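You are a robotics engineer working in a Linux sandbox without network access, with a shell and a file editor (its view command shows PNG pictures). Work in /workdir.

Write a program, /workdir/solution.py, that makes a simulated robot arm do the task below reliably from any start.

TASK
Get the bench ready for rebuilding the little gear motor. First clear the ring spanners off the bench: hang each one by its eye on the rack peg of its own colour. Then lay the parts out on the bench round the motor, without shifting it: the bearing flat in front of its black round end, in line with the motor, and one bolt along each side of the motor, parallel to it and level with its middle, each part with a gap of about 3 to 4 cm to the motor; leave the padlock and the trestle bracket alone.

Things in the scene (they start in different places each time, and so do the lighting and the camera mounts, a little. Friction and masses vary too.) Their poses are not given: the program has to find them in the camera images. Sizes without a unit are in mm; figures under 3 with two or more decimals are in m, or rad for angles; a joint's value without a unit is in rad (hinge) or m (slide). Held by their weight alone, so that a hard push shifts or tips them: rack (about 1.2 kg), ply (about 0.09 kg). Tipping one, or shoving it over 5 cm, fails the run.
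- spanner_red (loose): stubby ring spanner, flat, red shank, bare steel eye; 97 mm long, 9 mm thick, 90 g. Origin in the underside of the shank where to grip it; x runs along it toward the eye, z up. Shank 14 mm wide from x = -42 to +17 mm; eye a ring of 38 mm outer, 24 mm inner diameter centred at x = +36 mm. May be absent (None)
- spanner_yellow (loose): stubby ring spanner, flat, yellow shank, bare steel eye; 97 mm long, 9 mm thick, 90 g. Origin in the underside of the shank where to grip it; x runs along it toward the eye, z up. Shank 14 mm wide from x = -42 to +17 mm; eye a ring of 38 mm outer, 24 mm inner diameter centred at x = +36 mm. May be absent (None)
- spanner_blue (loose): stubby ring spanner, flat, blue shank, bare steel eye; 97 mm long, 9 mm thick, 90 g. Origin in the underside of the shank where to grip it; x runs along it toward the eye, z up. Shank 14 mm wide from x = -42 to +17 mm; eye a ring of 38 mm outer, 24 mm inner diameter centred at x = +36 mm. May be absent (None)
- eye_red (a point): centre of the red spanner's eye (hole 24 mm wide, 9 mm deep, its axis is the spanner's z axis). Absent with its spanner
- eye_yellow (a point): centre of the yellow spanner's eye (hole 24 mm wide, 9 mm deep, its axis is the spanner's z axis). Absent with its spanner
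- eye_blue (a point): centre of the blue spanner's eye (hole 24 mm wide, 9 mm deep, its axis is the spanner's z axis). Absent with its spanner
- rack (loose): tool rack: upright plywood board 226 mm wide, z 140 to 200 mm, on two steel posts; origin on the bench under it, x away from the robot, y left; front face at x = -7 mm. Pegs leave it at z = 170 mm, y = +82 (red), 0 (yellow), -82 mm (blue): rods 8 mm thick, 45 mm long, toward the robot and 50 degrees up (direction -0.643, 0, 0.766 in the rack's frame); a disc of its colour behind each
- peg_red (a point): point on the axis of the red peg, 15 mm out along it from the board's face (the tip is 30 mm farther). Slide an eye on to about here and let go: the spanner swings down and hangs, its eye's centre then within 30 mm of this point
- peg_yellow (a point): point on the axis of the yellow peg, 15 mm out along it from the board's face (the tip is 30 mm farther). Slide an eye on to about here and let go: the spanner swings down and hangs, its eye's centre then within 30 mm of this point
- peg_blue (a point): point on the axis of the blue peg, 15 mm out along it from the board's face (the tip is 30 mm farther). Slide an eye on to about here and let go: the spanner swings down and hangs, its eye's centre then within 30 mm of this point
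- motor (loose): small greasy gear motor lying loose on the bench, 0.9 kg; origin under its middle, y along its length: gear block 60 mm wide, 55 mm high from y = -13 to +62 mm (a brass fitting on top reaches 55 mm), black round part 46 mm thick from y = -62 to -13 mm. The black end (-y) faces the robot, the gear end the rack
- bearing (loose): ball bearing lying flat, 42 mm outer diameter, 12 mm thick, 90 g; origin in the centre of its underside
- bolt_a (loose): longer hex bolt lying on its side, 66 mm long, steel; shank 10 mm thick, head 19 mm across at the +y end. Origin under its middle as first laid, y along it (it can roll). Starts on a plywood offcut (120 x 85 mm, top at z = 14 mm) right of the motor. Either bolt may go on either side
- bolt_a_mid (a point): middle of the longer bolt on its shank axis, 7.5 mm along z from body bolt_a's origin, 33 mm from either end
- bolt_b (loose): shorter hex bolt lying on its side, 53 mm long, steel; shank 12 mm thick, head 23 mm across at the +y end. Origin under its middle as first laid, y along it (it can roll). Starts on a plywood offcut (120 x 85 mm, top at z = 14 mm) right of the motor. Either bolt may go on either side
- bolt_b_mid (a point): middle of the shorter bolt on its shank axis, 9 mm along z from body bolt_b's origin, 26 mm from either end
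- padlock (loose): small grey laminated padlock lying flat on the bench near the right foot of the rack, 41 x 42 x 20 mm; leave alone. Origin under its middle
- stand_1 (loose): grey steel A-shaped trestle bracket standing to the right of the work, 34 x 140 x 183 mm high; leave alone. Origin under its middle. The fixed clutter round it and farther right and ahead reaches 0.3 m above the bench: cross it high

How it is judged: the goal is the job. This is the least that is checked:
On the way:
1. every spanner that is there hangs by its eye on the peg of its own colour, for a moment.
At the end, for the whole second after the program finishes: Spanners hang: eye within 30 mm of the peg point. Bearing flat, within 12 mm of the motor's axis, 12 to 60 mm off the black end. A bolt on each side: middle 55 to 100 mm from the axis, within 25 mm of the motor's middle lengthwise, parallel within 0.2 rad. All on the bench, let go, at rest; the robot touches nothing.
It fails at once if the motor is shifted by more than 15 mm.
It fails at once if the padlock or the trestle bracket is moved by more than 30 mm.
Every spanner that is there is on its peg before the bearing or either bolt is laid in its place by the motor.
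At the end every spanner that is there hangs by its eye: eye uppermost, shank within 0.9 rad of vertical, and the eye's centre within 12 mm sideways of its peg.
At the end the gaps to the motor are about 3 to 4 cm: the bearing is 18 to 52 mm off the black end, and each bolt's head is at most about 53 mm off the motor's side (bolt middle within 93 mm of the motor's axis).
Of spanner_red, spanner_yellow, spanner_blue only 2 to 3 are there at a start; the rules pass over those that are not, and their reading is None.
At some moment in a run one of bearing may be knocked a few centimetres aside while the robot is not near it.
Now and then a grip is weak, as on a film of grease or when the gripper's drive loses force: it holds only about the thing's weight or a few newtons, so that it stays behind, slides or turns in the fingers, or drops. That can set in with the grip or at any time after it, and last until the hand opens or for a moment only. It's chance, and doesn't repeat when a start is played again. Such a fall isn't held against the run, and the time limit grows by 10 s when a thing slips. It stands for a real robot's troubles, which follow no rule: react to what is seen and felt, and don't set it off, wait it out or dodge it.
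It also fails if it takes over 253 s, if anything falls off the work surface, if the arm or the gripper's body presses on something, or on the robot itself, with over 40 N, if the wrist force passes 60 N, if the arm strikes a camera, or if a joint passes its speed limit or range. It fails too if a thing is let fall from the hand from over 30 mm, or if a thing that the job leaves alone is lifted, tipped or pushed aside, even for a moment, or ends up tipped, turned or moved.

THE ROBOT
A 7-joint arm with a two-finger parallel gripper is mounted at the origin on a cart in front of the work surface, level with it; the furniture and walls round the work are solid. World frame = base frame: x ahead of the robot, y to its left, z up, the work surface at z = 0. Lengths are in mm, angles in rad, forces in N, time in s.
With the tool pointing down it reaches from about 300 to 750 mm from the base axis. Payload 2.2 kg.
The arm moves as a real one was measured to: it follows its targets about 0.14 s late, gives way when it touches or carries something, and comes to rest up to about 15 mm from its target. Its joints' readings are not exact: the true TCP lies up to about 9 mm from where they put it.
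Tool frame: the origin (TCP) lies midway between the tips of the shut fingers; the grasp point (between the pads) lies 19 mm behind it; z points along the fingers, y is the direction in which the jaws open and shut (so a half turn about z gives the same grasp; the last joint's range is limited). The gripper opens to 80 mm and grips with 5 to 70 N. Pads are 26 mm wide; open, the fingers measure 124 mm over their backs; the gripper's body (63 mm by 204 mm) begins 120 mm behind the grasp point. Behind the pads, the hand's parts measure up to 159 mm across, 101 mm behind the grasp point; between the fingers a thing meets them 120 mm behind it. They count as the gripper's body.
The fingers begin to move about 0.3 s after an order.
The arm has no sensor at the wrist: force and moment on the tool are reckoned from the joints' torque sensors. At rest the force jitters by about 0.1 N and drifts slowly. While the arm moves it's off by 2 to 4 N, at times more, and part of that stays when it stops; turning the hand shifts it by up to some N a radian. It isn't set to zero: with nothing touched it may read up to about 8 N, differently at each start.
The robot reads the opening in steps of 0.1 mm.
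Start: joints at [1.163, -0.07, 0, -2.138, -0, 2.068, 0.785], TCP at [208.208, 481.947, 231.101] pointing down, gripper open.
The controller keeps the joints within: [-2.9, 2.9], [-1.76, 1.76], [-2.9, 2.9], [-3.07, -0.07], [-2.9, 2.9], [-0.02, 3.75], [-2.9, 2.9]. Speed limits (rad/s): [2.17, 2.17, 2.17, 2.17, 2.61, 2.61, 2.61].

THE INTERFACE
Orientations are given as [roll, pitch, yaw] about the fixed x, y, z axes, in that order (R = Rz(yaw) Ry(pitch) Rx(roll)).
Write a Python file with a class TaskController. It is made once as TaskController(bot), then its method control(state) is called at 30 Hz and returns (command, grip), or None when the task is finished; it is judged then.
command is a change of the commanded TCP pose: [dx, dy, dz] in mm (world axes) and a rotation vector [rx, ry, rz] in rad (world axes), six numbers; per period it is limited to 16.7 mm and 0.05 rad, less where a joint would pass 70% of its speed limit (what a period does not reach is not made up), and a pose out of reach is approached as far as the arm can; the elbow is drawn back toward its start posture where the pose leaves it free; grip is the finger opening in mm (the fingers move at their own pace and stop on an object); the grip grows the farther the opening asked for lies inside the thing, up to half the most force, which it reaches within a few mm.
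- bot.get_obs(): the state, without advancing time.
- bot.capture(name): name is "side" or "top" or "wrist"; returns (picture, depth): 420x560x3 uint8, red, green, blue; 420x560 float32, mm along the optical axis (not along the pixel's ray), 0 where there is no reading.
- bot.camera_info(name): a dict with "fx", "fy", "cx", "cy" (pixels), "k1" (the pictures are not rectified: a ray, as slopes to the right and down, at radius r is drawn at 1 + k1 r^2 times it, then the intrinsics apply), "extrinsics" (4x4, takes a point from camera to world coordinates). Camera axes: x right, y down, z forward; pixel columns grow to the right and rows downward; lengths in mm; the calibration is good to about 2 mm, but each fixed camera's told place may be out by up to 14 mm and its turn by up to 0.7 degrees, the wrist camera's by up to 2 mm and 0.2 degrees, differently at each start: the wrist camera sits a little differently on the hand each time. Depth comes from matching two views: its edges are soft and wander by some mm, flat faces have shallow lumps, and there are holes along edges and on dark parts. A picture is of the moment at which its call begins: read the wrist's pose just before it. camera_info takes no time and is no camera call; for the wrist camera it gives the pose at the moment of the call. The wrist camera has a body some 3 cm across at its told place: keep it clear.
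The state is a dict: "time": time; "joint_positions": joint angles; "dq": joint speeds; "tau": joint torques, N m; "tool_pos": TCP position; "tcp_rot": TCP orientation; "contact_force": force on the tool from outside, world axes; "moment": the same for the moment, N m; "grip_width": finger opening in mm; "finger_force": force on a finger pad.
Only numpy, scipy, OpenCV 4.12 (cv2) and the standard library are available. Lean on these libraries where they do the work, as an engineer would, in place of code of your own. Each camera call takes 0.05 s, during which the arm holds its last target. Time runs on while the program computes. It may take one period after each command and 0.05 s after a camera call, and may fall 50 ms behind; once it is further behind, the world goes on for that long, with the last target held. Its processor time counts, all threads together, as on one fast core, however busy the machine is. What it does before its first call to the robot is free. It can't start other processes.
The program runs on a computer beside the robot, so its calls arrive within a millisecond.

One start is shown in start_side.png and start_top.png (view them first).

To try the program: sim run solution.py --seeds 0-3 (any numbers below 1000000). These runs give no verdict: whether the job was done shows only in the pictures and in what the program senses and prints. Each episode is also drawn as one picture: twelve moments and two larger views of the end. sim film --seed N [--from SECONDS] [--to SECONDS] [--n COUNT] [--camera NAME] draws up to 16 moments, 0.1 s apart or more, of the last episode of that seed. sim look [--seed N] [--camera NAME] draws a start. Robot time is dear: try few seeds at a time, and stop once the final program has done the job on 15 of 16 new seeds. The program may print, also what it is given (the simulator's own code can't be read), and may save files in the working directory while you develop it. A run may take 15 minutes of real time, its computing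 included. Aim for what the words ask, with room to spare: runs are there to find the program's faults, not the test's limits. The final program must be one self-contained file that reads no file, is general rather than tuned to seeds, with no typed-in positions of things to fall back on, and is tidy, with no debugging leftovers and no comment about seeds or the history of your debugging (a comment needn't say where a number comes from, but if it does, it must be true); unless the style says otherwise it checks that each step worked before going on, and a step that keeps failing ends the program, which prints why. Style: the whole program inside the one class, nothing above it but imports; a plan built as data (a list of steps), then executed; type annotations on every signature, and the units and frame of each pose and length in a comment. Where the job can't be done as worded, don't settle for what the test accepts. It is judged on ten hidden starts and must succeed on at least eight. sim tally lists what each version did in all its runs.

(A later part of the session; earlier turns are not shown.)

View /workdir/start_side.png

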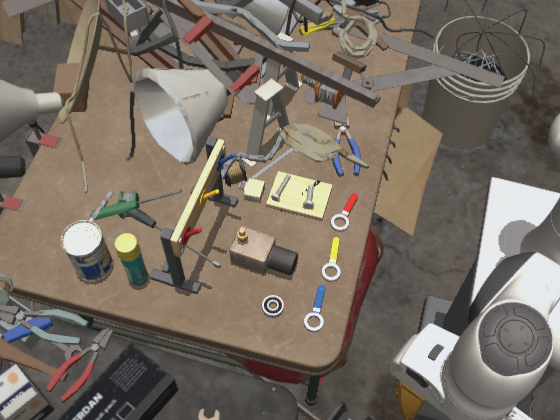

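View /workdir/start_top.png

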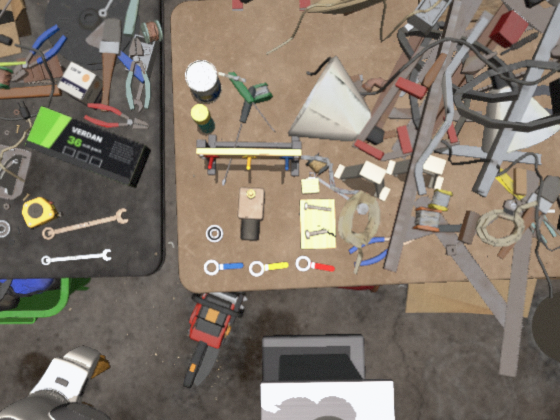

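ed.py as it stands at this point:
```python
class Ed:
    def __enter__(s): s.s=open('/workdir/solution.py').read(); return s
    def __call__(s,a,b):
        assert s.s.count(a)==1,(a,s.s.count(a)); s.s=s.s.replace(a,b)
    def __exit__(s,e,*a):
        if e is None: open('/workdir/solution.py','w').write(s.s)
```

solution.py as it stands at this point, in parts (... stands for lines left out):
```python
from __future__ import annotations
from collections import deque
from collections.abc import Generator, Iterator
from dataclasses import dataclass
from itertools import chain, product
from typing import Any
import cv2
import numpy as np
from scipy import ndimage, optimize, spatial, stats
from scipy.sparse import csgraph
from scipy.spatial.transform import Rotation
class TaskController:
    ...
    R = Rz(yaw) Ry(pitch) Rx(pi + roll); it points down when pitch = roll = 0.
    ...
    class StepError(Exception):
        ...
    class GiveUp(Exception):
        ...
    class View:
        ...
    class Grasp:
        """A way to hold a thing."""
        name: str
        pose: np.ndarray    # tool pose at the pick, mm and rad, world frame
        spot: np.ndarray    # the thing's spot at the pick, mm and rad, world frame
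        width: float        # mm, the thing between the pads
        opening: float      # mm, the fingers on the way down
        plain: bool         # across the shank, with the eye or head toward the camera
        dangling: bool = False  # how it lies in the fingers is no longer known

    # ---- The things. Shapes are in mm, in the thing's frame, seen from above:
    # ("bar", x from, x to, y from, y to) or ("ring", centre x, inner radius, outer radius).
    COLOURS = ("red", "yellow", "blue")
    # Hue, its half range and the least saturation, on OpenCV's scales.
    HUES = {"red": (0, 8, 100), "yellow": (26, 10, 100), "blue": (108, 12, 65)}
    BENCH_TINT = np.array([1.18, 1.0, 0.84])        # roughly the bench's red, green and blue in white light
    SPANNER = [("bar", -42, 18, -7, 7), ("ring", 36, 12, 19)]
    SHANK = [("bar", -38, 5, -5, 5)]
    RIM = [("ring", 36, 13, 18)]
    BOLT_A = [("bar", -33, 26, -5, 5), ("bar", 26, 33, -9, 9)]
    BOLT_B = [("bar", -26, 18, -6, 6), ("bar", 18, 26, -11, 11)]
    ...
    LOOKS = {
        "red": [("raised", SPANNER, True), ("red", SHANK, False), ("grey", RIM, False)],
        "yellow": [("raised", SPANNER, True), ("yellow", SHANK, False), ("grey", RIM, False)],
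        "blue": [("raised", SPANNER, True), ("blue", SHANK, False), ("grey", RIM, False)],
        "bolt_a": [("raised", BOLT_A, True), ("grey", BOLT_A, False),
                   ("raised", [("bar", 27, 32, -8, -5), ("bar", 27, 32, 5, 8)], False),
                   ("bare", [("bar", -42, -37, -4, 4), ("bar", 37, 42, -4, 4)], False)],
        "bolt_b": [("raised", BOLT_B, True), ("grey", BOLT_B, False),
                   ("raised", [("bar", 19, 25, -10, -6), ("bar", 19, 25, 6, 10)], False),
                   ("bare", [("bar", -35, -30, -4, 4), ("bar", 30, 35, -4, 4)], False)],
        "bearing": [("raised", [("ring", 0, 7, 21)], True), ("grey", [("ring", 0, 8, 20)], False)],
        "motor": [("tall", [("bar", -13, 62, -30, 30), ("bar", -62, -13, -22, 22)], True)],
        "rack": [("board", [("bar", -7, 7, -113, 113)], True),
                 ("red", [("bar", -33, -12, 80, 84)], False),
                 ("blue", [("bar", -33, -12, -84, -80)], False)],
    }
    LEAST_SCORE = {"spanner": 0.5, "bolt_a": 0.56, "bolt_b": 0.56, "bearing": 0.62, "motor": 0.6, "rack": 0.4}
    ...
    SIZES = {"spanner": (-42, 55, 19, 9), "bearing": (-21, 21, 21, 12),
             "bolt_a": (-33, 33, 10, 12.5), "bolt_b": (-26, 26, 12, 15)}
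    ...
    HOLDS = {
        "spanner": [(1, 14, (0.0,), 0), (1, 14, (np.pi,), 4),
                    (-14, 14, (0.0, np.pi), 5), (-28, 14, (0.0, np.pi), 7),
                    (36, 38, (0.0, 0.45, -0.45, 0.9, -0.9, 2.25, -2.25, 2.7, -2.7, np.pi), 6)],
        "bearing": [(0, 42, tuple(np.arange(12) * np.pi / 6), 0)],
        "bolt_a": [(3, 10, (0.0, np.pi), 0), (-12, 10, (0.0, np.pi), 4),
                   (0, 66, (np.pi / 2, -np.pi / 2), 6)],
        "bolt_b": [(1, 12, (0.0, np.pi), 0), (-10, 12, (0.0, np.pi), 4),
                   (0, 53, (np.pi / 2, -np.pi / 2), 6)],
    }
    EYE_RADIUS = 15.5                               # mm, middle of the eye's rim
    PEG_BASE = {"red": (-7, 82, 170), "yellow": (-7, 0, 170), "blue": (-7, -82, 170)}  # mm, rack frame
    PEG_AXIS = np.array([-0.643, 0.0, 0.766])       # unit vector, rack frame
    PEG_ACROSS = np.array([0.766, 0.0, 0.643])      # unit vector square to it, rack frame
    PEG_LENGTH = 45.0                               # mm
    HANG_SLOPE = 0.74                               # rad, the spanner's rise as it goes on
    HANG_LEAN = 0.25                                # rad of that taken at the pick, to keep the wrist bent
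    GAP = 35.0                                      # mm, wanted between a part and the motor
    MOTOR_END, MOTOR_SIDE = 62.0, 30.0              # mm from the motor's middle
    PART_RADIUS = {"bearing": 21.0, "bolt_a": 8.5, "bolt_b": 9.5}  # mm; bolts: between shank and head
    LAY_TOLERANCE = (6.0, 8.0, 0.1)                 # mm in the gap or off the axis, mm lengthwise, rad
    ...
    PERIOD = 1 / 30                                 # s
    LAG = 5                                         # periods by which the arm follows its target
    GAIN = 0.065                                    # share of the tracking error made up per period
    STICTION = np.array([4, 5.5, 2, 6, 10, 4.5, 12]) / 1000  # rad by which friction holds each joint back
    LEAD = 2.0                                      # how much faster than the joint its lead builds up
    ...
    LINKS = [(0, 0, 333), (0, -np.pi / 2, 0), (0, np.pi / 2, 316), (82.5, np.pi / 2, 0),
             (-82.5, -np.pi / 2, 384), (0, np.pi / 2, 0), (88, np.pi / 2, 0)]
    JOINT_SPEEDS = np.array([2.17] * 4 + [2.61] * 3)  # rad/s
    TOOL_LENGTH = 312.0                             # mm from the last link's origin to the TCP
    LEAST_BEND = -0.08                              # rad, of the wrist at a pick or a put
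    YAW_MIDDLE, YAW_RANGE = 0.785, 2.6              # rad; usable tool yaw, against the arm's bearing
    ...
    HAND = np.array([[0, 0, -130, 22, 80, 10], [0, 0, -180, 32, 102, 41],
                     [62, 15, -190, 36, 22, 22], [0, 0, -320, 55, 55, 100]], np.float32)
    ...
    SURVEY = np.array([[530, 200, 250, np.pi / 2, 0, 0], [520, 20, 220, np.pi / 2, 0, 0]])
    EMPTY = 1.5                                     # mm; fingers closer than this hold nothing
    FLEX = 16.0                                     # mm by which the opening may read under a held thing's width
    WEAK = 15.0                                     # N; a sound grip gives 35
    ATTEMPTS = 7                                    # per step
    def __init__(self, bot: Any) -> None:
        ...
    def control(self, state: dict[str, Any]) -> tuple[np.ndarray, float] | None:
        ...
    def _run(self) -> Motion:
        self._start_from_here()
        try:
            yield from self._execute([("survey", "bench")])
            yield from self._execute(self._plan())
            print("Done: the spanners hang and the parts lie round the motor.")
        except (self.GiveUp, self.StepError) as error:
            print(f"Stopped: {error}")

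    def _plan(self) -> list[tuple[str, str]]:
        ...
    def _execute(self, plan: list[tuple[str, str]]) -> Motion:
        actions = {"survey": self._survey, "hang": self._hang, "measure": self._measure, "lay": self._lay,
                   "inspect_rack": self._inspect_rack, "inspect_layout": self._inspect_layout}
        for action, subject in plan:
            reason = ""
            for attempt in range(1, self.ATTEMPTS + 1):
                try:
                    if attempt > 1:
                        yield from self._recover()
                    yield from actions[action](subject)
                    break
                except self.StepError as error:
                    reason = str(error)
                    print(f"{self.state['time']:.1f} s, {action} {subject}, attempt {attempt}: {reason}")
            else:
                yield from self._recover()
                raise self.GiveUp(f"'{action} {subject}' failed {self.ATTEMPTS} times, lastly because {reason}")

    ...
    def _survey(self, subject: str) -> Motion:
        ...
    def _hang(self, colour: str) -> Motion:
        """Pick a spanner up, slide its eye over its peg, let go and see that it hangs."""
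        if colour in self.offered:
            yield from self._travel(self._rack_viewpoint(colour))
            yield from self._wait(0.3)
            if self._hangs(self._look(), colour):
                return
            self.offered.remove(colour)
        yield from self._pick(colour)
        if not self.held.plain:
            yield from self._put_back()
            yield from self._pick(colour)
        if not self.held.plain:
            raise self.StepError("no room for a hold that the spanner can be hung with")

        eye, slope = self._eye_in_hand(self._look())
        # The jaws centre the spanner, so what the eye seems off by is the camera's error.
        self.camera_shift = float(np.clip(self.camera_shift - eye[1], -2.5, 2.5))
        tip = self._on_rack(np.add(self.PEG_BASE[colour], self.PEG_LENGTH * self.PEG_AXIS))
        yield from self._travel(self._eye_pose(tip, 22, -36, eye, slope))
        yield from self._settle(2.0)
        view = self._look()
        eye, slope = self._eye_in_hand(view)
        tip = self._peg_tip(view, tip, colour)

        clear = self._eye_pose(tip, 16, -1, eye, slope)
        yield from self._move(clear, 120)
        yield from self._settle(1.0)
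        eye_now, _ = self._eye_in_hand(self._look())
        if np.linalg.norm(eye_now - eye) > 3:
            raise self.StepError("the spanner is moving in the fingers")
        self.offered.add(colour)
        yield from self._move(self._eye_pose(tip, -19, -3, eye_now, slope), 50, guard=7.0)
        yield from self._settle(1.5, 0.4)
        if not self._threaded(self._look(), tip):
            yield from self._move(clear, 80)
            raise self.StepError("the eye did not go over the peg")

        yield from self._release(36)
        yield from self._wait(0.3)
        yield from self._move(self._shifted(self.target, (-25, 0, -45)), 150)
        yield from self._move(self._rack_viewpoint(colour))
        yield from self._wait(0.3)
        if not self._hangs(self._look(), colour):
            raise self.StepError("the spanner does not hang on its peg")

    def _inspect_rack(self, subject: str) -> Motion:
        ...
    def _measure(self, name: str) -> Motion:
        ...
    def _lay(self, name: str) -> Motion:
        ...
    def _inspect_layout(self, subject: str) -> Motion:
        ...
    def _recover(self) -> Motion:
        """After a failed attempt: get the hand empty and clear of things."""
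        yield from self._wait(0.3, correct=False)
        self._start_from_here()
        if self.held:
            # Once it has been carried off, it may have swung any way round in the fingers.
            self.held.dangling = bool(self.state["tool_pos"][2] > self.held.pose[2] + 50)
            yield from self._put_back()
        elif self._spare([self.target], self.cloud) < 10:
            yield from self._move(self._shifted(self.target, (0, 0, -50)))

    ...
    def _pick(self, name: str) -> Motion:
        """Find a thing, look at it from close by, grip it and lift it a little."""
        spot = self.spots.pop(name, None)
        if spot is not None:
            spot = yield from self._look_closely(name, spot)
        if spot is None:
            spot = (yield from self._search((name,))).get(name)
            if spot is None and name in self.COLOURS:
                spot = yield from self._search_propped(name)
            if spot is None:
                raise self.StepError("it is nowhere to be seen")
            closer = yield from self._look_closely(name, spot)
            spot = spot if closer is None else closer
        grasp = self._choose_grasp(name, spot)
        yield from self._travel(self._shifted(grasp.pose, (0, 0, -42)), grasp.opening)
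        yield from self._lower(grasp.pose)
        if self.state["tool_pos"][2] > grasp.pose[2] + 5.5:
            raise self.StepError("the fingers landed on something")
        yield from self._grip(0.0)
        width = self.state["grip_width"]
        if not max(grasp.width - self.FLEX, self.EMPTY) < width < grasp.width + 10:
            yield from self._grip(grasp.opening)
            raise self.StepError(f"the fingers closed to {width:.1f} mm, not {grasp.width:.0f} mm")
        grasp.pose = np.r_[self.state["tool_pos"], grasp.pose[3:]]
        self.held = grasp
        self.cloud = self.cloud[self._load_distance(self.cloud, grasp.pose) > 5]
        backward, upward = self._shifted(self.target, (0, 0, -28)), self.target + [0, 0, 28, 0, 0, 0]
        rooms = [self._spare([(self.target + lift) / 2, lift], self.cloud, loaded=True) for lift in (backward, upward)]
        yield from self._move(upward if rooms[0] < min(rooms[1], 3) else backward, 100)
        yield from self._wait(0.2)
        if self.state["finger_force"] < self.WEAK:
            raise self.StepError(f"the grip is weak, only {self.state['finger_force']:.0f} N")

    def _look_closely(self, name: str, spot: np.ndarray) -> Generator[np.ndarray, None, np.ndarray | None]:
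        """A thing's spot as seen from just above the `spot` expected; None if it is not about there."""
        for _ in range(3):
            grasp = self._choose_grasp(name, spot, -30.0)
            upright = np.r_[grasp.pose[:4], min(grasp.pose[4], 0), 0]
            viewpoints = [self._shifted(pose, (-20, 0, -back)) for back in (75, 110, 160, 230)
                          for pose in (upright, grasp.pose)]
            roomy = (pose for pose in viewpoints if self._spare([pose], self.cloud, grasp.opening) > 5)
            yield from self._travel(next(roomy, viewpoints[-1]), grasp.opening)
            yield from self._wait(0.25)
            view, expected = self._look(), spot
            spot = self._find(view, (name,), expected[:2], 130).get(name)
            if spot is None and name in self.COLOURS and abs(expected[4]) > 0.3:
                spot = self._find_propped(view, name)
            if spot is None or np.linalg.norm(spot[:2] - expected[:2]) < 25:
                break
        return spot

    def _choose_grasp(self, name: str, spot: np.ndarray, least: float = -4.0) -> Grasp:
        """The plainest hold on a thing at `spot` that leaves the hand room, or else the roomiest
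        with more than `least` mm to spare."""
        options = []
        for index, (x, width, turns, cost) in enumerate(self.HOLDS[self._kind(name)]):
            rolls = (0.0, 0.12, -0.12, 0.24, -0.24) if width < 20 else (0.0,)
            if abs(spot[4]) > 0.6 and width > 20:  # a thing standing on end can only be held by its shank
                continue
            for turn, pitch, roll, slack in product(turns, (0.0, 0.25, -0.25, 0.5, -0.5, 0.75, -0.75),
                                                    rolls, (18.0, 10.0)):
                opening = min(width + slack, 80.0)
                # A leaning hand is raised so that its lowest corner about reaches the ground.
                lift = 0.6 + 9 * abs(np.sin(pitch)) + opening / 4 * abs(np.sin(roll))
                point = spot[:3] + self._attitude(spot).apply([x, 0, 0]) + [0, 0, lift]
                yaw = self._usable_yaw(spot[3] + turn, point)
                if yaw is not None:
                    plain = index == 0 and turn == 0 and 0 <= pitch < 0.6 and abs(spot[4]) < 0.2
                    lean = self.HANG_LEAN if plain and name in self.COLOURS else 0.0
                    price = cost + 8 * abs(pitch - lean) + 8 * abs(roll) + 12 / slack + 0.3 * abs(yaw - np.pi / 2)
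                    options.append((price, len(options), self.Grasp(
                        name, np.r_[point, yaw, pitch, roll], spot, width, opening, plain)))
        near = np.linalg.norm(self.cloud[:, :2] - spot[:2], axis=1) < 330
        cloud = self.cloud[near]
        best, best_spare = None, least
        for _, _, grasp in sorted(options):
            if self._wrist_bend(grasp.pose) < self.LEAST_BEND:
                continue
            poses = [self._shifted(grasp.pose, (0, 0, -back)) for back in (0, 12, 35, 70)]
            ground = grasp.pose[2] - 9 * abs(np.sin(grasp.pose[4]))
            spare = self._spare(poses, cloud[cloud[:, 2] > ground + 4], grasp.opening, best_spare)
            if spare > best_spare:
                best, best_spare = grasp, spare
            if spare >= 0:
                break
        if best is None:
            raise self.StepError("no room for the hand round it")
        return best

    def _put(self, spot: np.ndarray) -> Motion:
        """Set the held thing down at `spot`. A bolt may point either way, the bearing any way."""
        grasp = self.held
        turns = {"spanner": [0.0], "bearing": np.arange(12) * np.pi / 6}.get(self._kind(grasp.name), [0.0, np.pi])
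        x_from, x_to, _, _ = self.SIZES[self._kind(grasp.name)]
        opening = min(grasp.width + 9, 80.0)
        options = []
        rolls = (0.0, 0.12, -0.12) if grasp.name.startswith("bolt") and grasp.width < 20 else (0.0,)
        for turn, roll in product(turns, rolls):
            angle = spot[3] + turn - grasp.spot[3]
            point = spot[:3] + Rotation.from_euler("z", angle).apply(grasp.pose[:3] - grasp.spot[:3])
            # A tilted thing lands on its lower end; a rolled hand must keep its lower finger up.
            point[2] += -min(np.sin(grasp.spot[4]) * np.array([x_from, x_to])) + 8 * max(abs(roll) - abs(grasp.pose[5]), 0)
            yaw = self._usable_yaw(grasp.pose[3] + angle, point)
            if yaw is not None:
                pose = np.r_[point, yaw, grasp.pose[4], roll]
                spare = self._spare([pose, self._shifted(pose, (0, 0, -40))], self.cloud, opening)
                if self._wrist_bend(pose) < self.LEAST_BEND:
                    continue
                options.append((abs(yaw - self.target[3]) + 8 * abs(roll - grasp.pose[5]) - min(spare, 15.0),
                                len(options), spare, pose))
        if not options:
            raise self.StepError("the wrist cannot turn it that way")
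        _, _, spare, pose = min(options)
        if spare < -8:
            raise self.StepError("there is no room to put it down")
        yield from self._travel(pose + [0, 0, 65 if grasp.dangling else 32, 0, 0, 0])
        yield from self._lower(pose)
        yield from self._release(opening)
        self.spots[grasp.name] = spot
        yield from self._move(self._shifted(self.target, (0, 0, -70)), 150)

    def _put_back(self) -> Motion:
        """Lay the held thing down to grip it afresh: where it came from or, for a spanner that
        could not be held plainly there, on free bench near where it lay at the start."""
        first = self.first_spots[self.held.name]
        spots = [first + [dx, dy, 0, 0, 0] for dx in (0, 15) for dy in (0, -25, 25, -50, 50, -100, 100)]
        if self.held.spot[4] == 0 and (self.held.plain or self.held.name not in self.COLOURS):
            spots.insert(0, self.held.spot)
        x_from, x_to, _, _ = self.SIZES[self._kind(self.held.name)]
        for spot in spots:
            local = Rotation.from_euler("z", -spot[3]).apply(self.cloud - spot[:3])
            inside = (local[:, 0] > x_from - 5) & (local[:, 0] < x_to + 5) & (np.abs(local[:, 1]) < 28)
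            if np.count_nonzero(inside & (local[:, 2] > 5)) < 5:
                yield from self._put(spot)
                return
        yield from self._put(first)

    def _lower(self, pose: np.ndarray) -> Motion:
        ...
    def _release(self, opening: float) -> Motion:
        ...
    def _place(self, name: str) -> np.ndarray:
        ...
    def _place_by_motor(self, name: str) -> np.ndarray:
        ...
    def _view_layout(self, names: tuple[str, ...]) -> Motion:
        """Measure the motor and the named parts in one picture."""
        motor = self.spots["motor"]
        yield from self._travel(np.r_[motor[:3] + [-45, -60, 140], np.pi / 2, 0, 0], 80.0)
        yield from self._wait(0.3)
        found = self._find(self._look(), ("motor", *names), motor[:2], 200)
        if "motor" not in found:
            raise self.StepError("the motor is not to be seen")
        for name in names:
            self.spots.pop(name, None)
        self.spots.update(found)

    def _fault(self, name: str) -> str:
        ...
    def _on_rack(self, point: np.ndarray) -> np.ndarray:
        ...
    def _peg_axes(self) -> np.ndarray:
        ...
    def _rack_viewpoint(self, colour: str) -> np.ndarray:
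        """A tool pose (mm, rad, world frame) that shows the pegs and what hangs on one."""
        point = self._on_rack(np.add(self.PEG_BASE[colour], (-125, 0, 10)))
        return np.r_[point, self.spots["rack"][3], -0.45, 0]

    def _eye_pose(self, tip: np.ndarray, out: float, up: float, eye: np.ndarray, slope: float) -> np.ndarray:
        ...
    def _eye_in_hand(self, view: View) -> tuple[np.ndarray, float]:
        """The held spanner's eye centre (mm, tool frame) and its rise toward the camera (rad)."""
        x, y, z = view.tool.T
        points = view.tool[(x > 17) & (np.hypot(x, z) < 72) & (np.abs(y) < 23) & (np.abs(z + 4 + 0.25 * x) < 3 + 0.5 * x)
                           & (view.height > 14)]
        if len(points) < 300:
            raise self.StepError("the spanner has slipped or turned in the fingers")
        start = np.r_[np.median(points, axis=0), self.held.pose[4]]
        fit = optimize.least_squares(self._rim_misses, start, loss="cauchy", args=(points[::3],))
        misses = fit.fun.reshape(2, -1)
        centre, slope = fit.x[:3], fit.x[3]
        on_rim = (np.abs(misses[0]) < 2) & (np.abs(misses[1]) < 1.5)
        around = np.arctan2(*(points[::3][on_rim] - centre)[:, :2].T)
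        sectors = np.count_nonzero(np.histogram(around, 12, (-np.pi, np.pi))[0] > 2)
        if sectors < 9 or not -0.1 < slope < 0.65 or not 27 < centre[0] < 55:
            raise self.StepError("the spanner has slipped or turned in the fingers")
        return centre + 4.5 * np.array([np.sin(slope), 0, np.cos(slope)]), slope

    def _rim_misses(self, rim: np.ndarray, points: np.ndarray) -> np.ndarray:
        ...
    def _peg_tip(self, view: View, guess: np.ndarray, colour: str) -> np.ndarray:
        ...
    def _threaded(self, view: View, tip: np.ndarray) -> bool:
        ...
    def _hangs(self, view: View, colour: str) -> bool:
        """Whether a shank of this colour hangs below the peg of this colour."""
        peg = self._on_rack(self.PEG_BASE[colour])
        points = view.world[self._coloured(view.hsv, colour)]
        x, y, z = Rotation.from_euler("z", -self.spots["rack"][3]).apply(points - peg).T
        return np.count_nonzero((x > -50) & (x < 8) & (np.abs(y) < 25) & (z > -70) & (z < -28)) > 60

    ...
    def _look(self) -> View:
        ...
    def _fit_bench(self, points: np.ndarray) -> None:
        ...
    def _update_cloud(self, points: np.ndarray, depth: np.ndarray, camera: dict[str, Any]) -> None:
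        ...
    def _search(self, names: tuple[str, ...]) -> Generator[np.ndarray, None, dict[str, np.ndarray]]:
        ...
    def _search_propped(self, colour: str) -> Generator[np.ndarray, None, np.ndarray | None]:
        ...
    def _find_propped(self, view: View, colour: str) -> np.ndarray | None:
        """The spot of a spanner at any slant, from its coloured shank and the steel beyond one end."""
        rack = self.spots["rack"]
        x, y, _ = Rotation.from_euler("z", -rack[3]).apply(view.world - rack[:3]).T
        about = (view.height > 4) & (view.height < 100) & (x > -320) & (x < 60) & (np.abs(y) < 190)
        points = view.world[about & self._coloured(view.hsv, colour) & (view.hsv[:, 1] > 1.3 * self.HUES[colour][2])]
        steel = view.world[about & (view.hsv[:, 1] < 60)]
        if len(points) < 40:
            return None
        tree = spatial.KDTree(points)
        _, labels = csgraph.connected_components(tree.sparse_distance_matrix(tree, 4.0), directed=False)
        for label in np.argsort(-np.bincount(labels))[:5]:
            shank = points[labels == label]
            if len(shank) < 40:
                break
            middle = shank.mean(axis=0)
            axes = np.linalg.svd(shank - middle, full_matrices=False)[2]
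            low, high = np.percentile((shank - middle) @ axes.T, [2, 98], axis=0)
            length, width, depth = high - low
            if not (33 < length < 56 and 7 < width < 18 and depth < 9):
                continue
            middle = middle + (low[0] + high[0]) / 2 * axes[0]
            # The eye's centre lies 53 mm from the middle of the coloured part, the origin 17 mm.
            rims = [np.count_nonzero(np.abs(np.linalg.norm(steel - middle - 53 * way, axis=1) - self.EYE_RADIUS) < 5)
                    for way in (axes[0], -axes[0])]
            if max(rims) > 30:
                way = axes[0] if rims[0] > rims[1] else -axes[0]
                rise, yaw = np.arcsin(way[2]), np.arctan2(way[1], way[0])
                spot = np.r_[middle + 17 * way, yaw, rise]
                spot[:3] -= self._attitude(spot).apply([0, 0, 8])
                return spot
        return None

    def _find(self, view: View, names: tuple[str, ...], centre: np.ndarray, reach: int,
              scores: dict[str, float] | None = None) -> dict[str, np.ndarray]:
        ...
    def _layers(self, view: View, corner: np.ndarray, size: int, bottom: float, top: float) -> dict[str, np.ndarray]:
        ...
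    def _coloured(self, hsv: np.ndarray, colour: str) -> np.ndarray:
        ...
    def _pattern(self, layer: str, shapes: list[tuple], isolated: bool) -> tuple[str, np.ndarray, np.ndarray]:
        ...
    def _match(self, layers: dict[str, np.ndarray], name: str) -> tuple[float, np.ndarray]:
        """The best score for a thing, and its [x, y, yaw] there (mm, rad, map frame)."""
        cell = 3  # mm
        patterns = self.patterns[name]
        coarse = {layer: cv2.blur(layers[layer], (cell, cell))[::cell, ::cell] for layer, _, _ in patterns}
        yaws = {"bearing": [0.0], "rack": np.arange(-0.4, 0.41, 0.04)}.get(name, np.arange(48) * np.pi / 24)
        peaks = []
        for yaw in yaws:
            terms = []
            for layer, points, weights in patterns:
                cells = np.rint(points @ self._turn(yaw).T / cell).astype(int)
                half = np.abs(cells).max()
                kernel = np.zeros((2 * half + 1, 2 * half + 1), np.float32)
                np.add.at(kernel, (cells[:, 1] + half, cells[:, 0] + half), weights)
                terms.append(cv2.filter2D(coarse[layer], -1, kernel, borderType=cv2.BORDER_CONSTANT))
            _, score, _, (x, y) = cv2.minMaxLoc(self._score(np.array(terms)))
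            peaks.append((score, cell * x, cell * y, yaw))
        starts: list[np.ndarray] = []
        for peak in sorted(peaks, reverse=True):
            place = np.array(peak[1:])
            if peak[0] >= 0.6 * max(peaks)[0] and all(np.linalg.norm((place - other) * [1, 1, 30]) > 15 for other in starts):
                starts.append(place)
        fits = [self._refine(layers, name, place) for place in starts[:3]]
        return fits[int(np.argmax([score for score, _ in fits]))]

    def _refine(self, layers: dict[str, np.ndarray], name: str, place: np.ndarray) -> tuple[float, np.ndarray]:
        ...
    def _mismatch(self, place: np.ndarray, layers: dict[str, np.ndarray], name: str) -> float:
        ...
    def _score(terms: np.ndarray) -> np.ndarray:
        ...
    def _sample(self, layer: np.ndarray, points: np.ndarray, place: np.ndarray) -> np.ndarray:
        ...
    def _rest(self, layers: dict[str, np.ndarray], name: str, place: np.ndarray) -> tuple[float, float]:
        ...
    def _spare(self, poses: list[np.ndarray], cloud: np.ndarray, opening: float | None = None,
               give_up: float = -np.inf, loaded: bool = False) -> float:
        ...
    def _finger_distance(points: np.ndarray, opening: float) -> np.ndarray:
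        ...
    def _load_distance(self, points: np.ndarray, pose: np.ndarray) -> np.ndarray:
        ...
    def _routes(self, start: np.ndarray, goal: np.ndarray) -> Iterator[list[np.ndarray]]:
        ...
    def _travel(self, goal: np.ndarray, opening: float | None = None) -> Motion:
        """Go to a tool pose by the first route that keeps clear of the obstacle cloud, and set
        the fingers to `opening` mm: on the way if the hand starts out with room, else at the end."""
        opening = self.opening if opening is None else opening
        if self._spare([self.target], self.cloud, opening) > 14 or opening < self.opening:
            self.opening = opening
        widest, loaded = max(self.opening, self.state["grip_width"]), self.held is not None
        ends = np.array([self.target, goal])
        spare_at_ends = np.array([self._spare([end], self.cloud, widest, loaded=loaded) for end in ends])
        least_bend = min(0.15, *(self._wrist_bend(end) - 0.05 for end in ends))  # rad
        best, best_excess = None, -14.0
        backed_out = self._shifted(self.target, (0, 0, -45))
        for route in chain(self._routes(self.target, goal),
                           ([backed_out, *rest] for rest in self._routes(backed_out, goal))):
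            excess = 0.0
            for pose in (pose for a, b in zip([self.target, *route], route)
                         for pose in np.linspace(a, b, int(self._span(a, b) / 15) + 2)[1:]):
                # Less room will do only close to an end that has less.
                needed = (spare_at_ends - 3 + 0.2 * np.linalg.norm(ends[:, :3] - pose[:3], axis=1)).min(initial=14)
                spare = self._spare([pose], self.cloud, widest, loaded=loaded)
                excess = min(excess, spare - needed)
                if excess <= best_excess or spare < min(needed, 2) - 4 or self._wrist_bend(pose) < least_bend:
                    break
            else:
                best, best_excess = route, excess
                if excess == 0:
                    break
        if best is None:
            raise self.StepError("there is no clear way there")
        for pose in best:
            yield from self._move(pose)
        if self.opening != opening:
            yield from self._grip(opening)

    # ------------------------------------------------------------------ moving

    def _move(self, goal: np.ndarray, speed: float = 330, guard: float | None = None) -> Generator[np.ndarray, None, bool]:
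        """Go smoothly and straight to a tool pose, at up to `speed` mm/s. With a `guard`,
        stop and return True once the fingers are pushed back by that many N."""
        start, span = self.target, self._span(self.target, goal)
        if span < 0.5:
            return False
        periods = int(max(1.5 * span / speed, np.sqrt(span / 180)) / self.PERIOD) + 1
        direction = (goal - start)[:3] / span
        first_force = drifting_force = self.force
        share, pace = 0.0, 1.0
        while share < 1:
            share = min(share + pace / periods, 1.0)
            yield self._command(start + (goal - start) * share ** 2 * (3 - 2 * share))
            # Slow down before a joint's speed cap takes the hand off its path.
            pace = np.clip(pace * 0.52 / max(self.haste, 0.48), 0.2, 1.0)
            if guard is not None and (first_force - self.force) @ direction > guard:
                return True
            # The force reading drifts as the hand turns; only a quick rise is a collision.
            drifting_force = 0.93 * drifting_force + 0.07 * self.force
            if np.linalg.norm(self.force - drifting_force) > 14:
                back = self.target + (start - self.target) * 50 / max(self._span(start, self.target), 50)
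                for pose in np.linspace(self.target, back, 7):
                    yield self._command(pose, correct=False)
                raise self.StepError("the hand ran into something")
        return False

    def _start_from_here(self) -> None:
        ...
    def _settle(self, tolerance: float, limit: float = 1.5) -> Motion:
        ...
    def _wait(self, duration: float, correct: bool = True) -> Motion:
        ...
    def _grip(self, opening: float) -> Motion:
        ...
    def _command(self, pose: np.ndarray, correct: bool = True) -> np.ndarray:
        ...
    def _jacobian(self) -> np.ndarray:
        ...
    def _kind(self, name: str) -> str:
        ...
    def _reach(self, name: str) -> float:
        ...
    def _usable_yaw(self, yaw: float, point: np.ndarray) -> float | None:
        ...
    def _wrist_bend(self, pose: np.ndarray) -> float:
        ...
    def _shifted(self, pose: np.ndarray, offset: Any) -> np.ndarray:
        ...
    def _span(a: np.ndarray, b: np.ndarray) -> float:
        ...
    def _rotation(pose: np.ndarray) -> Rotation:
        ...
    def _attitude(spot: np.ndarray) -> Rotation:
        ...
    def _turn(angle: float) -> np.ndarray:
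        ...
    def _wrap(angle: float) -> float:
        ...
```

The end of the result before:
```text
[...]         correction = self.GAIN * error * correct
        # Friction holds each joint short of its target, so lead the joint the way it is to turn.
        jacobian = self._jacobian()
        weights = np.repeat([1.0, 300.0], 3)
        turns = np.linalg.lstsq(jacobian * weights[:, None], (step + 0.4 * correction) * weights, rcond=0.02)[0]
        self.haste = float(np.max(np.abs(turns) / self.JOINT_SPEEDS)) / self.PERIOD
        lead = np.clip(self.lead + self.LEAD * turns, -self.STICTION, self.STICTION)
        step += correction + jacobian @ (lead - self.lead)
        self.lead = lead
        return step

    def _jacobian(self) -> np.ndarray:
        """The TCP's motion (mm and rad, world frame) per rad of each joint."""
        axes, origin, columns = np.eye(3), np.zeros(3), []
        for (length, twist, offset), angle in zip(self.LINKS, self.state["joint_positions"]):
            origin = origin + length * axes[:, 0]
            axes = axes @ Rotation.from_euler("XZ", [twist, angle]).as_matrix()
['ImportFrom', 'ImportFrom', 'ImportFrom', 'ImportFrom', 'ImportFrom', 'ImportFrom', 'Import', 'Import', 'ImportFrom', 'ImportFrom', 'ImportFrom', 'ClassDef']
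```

```bash
cd /workdir; python3 - <<'E'
from ed import Ed
with Ed() as rep:
    rep('''            point[2] += -min(np.sin(grasp.spot[4]) * np.array([x_from, x_to])) + 8 * max(abs(roll) - abs(grasp.pose[5]), 0)
            yaw = self._usable_yaw(grasp.pose[3] + angle, point)
            if yaw is not None:
                pose = np.r_[point, yaw, grasp.pose[4], roll]
                spare = self._spare([pose, self._shifted(pose, (0, 0, -40))], self.cloud, opening)
                if self._wrist_bend(pose) < self.LEAST_BEND:
                    continue
                options.append((abs(yaw - self.target[3]) + 8 * abs(roll - grasp.pose[5]) - min(spare, 15.0),
                                len(options), spare, pose))
''','''            point[2] -= min(np.sin(grasp.spot[4]) * np.array([x_from, x_to]))
            point[2] += 8 * max(abs(roll) - abs(grasp.pose[5]), 0)
            yaw = self._usable_yaw(grasp.pose[3] + angle, point)
            if yaw is None:
                continue
            pose = np.r_[point, yaw, grasp.pose[4], roll]  # tool pose, mm and rad, world frame
            if self._wrist_bend(pose) >= self.LEAST_BEND:
                spare = self._spare([pose, self._shifted(pose, (0, 0, -40))], self.cloud, opening)
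                price = abs(yaw - self.target[3]) + 8 * abs(roll - grasp.pose[5]) - min(spare, 15.0)
                options.append((price, len(options), spare, pose))
''')
    rep('''speed: float = 330, guard: float | None = None) -> Generator''','''speed: float = 330,
              guard: float | None = None) -> Generator''')
    rep('''            if peak[0] >= 0.6 * max(peaks)[0] and all(np.linalg.norm((place - other) * [1, 1, 30]) > 15 for other in starts):
''','''            distinct = all(np.linalg.norm((place - other) * [1, 1, 30]) > 15 for other in starts)
            if distinct and peak[0] >= 0.6 * max(peaks)[0]:
''')
    rep('''        near = np.linalg.norm(self.cloud[:, :2] - spot[:2], axis=1) < 330
        cloud = self.cloud[near]
''','''        cloud = self.cloud[np.linalg.norm(self.cloud[:, :2] - spot[:2], axis=1) < 330]
''')
    rep("ground = grasp.pose[2] - 9 * abs(np.sin(grasp.pose[4]))","ground = grasp.pose[2] - 9 * abs(np.sin(grasp.pose[4]))  # mm, world frame")
    rep('''        tip = self._on_rack(np.add(''','''        # Stand off below the peg, where one picture shows both eye and tip (mm, world frame).
        tip = self._on_rack(np.add(''')
    rep('''        clear = self._eye_pose''','''        # Line the eye up 16 mm beyond the tip, then slide it on to 19 mm behind the tip.
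        clear = self._eye_pose''')
    rep("        yield from self._release(36)\n","        yield from self._release(36)  # mm, wide enough for the shank to swing out\n")
    rep("(-25, 0, -45)), 150)","(-25, 0, -45)), 150)  # mm, tool frame")
    rep("(0, 0, -42)), grasp.opening)","(0, 0, -42)), grasp.opening)  # mm, tool frame")
    rep('''        backward, upward =''','''        # Lift it 28 mm: back along the fingers, or straight up if that has more room.
        backward, upward =''')
    rep('''            viewpoints = [''','''            # Tool poses drawn back from the grasp (mm, tool frame), nearest first.
            viewpoints = [''')
    rep("else 32, 0, 0, 0])","else 32, 0, 0, 0])  # mm, world frame")
    rep("(0, 0, -70)), 150)","(0, 0, -70)), 150)  # mm, tool frame")
    rep("(0, 0, -50)))","(0, 0, -50)))  # mm, tool frame")
    rep("(0, 0, -45))\n","(0, 0, -45))  # mm, tool frame\n")
    rep('''        spots = [first +''','''        # Places to try, shifted from the first (mm, world frame).
        spots = [first +''')
    rep('''        yield from self._travel(np.r_[motor[:3] + [-45, -60, 140], np.pi / 2, 0, 0], 80.0)''','''        viewpoint = np.r_[motor[:3] + [-45, -60, 140], np.pi / 2, 0, 0]  # tool pose, mm and rad, world frame
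        yield from self._travel(viewpoint, 80.0)''')
    rep("(-125, 0, 10)))","(-125, 0, 10)))  # mm, rack frame")
    rep("        x, y, z = view.tool.T\n","        x, y, z = view.tool.T  # mm, tool frame\n")
    rep(".apply(points - peg).T",".apply(points - peg).T  # mm, rack's axes")
    rep(".apply(view.world - rack[:3]).T",".apply(view.world - rack[:3]).T  # mm, rack frame")
    rep("plain: bool         # across the shank, with the eye or head toward the camera\n        dangling: bool = False  # how it lies in the fingers is no longer known","plain: bool         # across the shank, with the eye or head toward the camera\n        dangling: bool = False  # how it lies in the fingers is no longer known")
    rep('''        self._start_from_here()
        try:''','''        """The whole job: survey the bench, make the plan from what is there, carry it out."""
        self._start_from_here()
        try:''')
    rep('''        actions = {"survey"''','''        """Carry out each step, retrying it until it has worked or has failed too often."""
        actions = {"survey"''')
E
awk 'length>120{print FNR": "$0}' solution.py; rm -f logs/*.pkl; sim run solution.py --seeds 100-107
```

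```text
539:         points = view.tool[(x > 17) & (np.hypot(x, z) < 72) & (np.abs(y) < 23) & (np.abs(z + 4 + 0.25 * x) < 3 + 0.5 * x)
seed 100: ran (93.13 s, 4.38 s of it while the program computed)
  peaks (forces smoothed over 0.04 s; joint_speed as a share of its limit): {'wrist_N': 3.79, 'joint_speed': 0.67}
  printed:
    Done: the spanners hang and the parts lie round the motor.
seed 101: ran (93.02 s, 4.08 s of it while the program computed)
  peaks (forces smoothed over 0.04 s; joint_speed as a share of its limit): {'wrist_N': 2.5, 'joint_speed': 0.7}
  printed:
    Done: the spanners hang and the parts lie round the motor.
seed 102: ran (120.91 s, 5.24 s of it while the program computed)
  peaks (forces smoothed over 0.04 s; joint_speed as a share of its limit): {'wrist_N': 4.98, 'joint_speed': 0.62}
  printed:
    67.2 s, lay bolt_a, attempt 1: it slipped out of the fingers
    100.0 s, laying again: bearing is off by 27 mm along, 6 mm across, 0 mm up and 0.00 rad
    106.8 s, lay bearing, attempt 1: the grip is weak, only 0 N
    106.8 s, lay bearing, attempt 2: it slipped out of the fingers
    Done: the spanners hang and the parts lie round the motor.
seed 103: ran (95.45 s, 5.05 s of it while the program computed)
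  peaks (forces smoothed over 0.04 s; joint_speed as a share of its limit): {'wrist_N': 4.15, 'joint_speed': 0.69}
  printed:
    Done: the spanners hang and the parts lie round the motor.
seed 104: ran (106.97 s, 4.99 s of it while the program computed)
  peaks (forces smoothed over 0.04 s; joint_speed as a share of its limit): {'wrist_N': 3.92, 'joint_speed': 0.67}
  printed:
    Done: the spanners hang and the parts lie round the motor.
seed 105: ran (93.97 s, 5.05 s of it while the program computed)
  peaks (forces smoothed over 0.04 s; joint_speed as a share of its limit): {'wrist_N': 2.92, 'joint_speed': 0.65}
  printed:
    Done: the spanners hang and the parts lie round the motor.
seed 106: ran (117.96 s, 6.81 s of it while the program computed)
  peaks (forces smoothed over 0.04 s; joint_speed as a share of its limit): {'wrist_N': 3.14, 'joint_speed': 0.65}
  printed:
    37.1 s, hang blue, attempt 1: the spanner is moving in the fingers
    Done: the spanners hang and the parts lie round the motor.
seed 107: ran (132.26 s, 4.94 s of it while the program computed)
  peaks (forces smoothed over 0.04 s; joint_speed as a share of its limit): {'wrist_N': 4.53, 'joint_speed': 0.68}
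  printed:
    48.3 s, hang blue, attempt 1: it slipped out of the fingers
    91.3 s, lay bolt_b, attempt 1: the grip is weak, only 5 N
    Done: the spanners hang and the parts lie round the motor.
seed 100 drawn, picture: /workdir/pics/film_55_100.png
seed 101 drawn, picture: /workdir/pics/film_55_101.png
seed 102 drawn, picture: /workdir/pics/film_55_102.png
seed 103 drawn, picture: /workdir/pics/film_55_103.png
seed 104 drawn, picture: /workdir/pics/film_55_104.png
seed 105 drawn, picture: /workdir/pics/film_55_105.png
seed 106 drawn, picture: /workdir/pics/film_55_106.png
seed 107 drawn, picture: /workdir/pics/film_55_107.png
8 run
```

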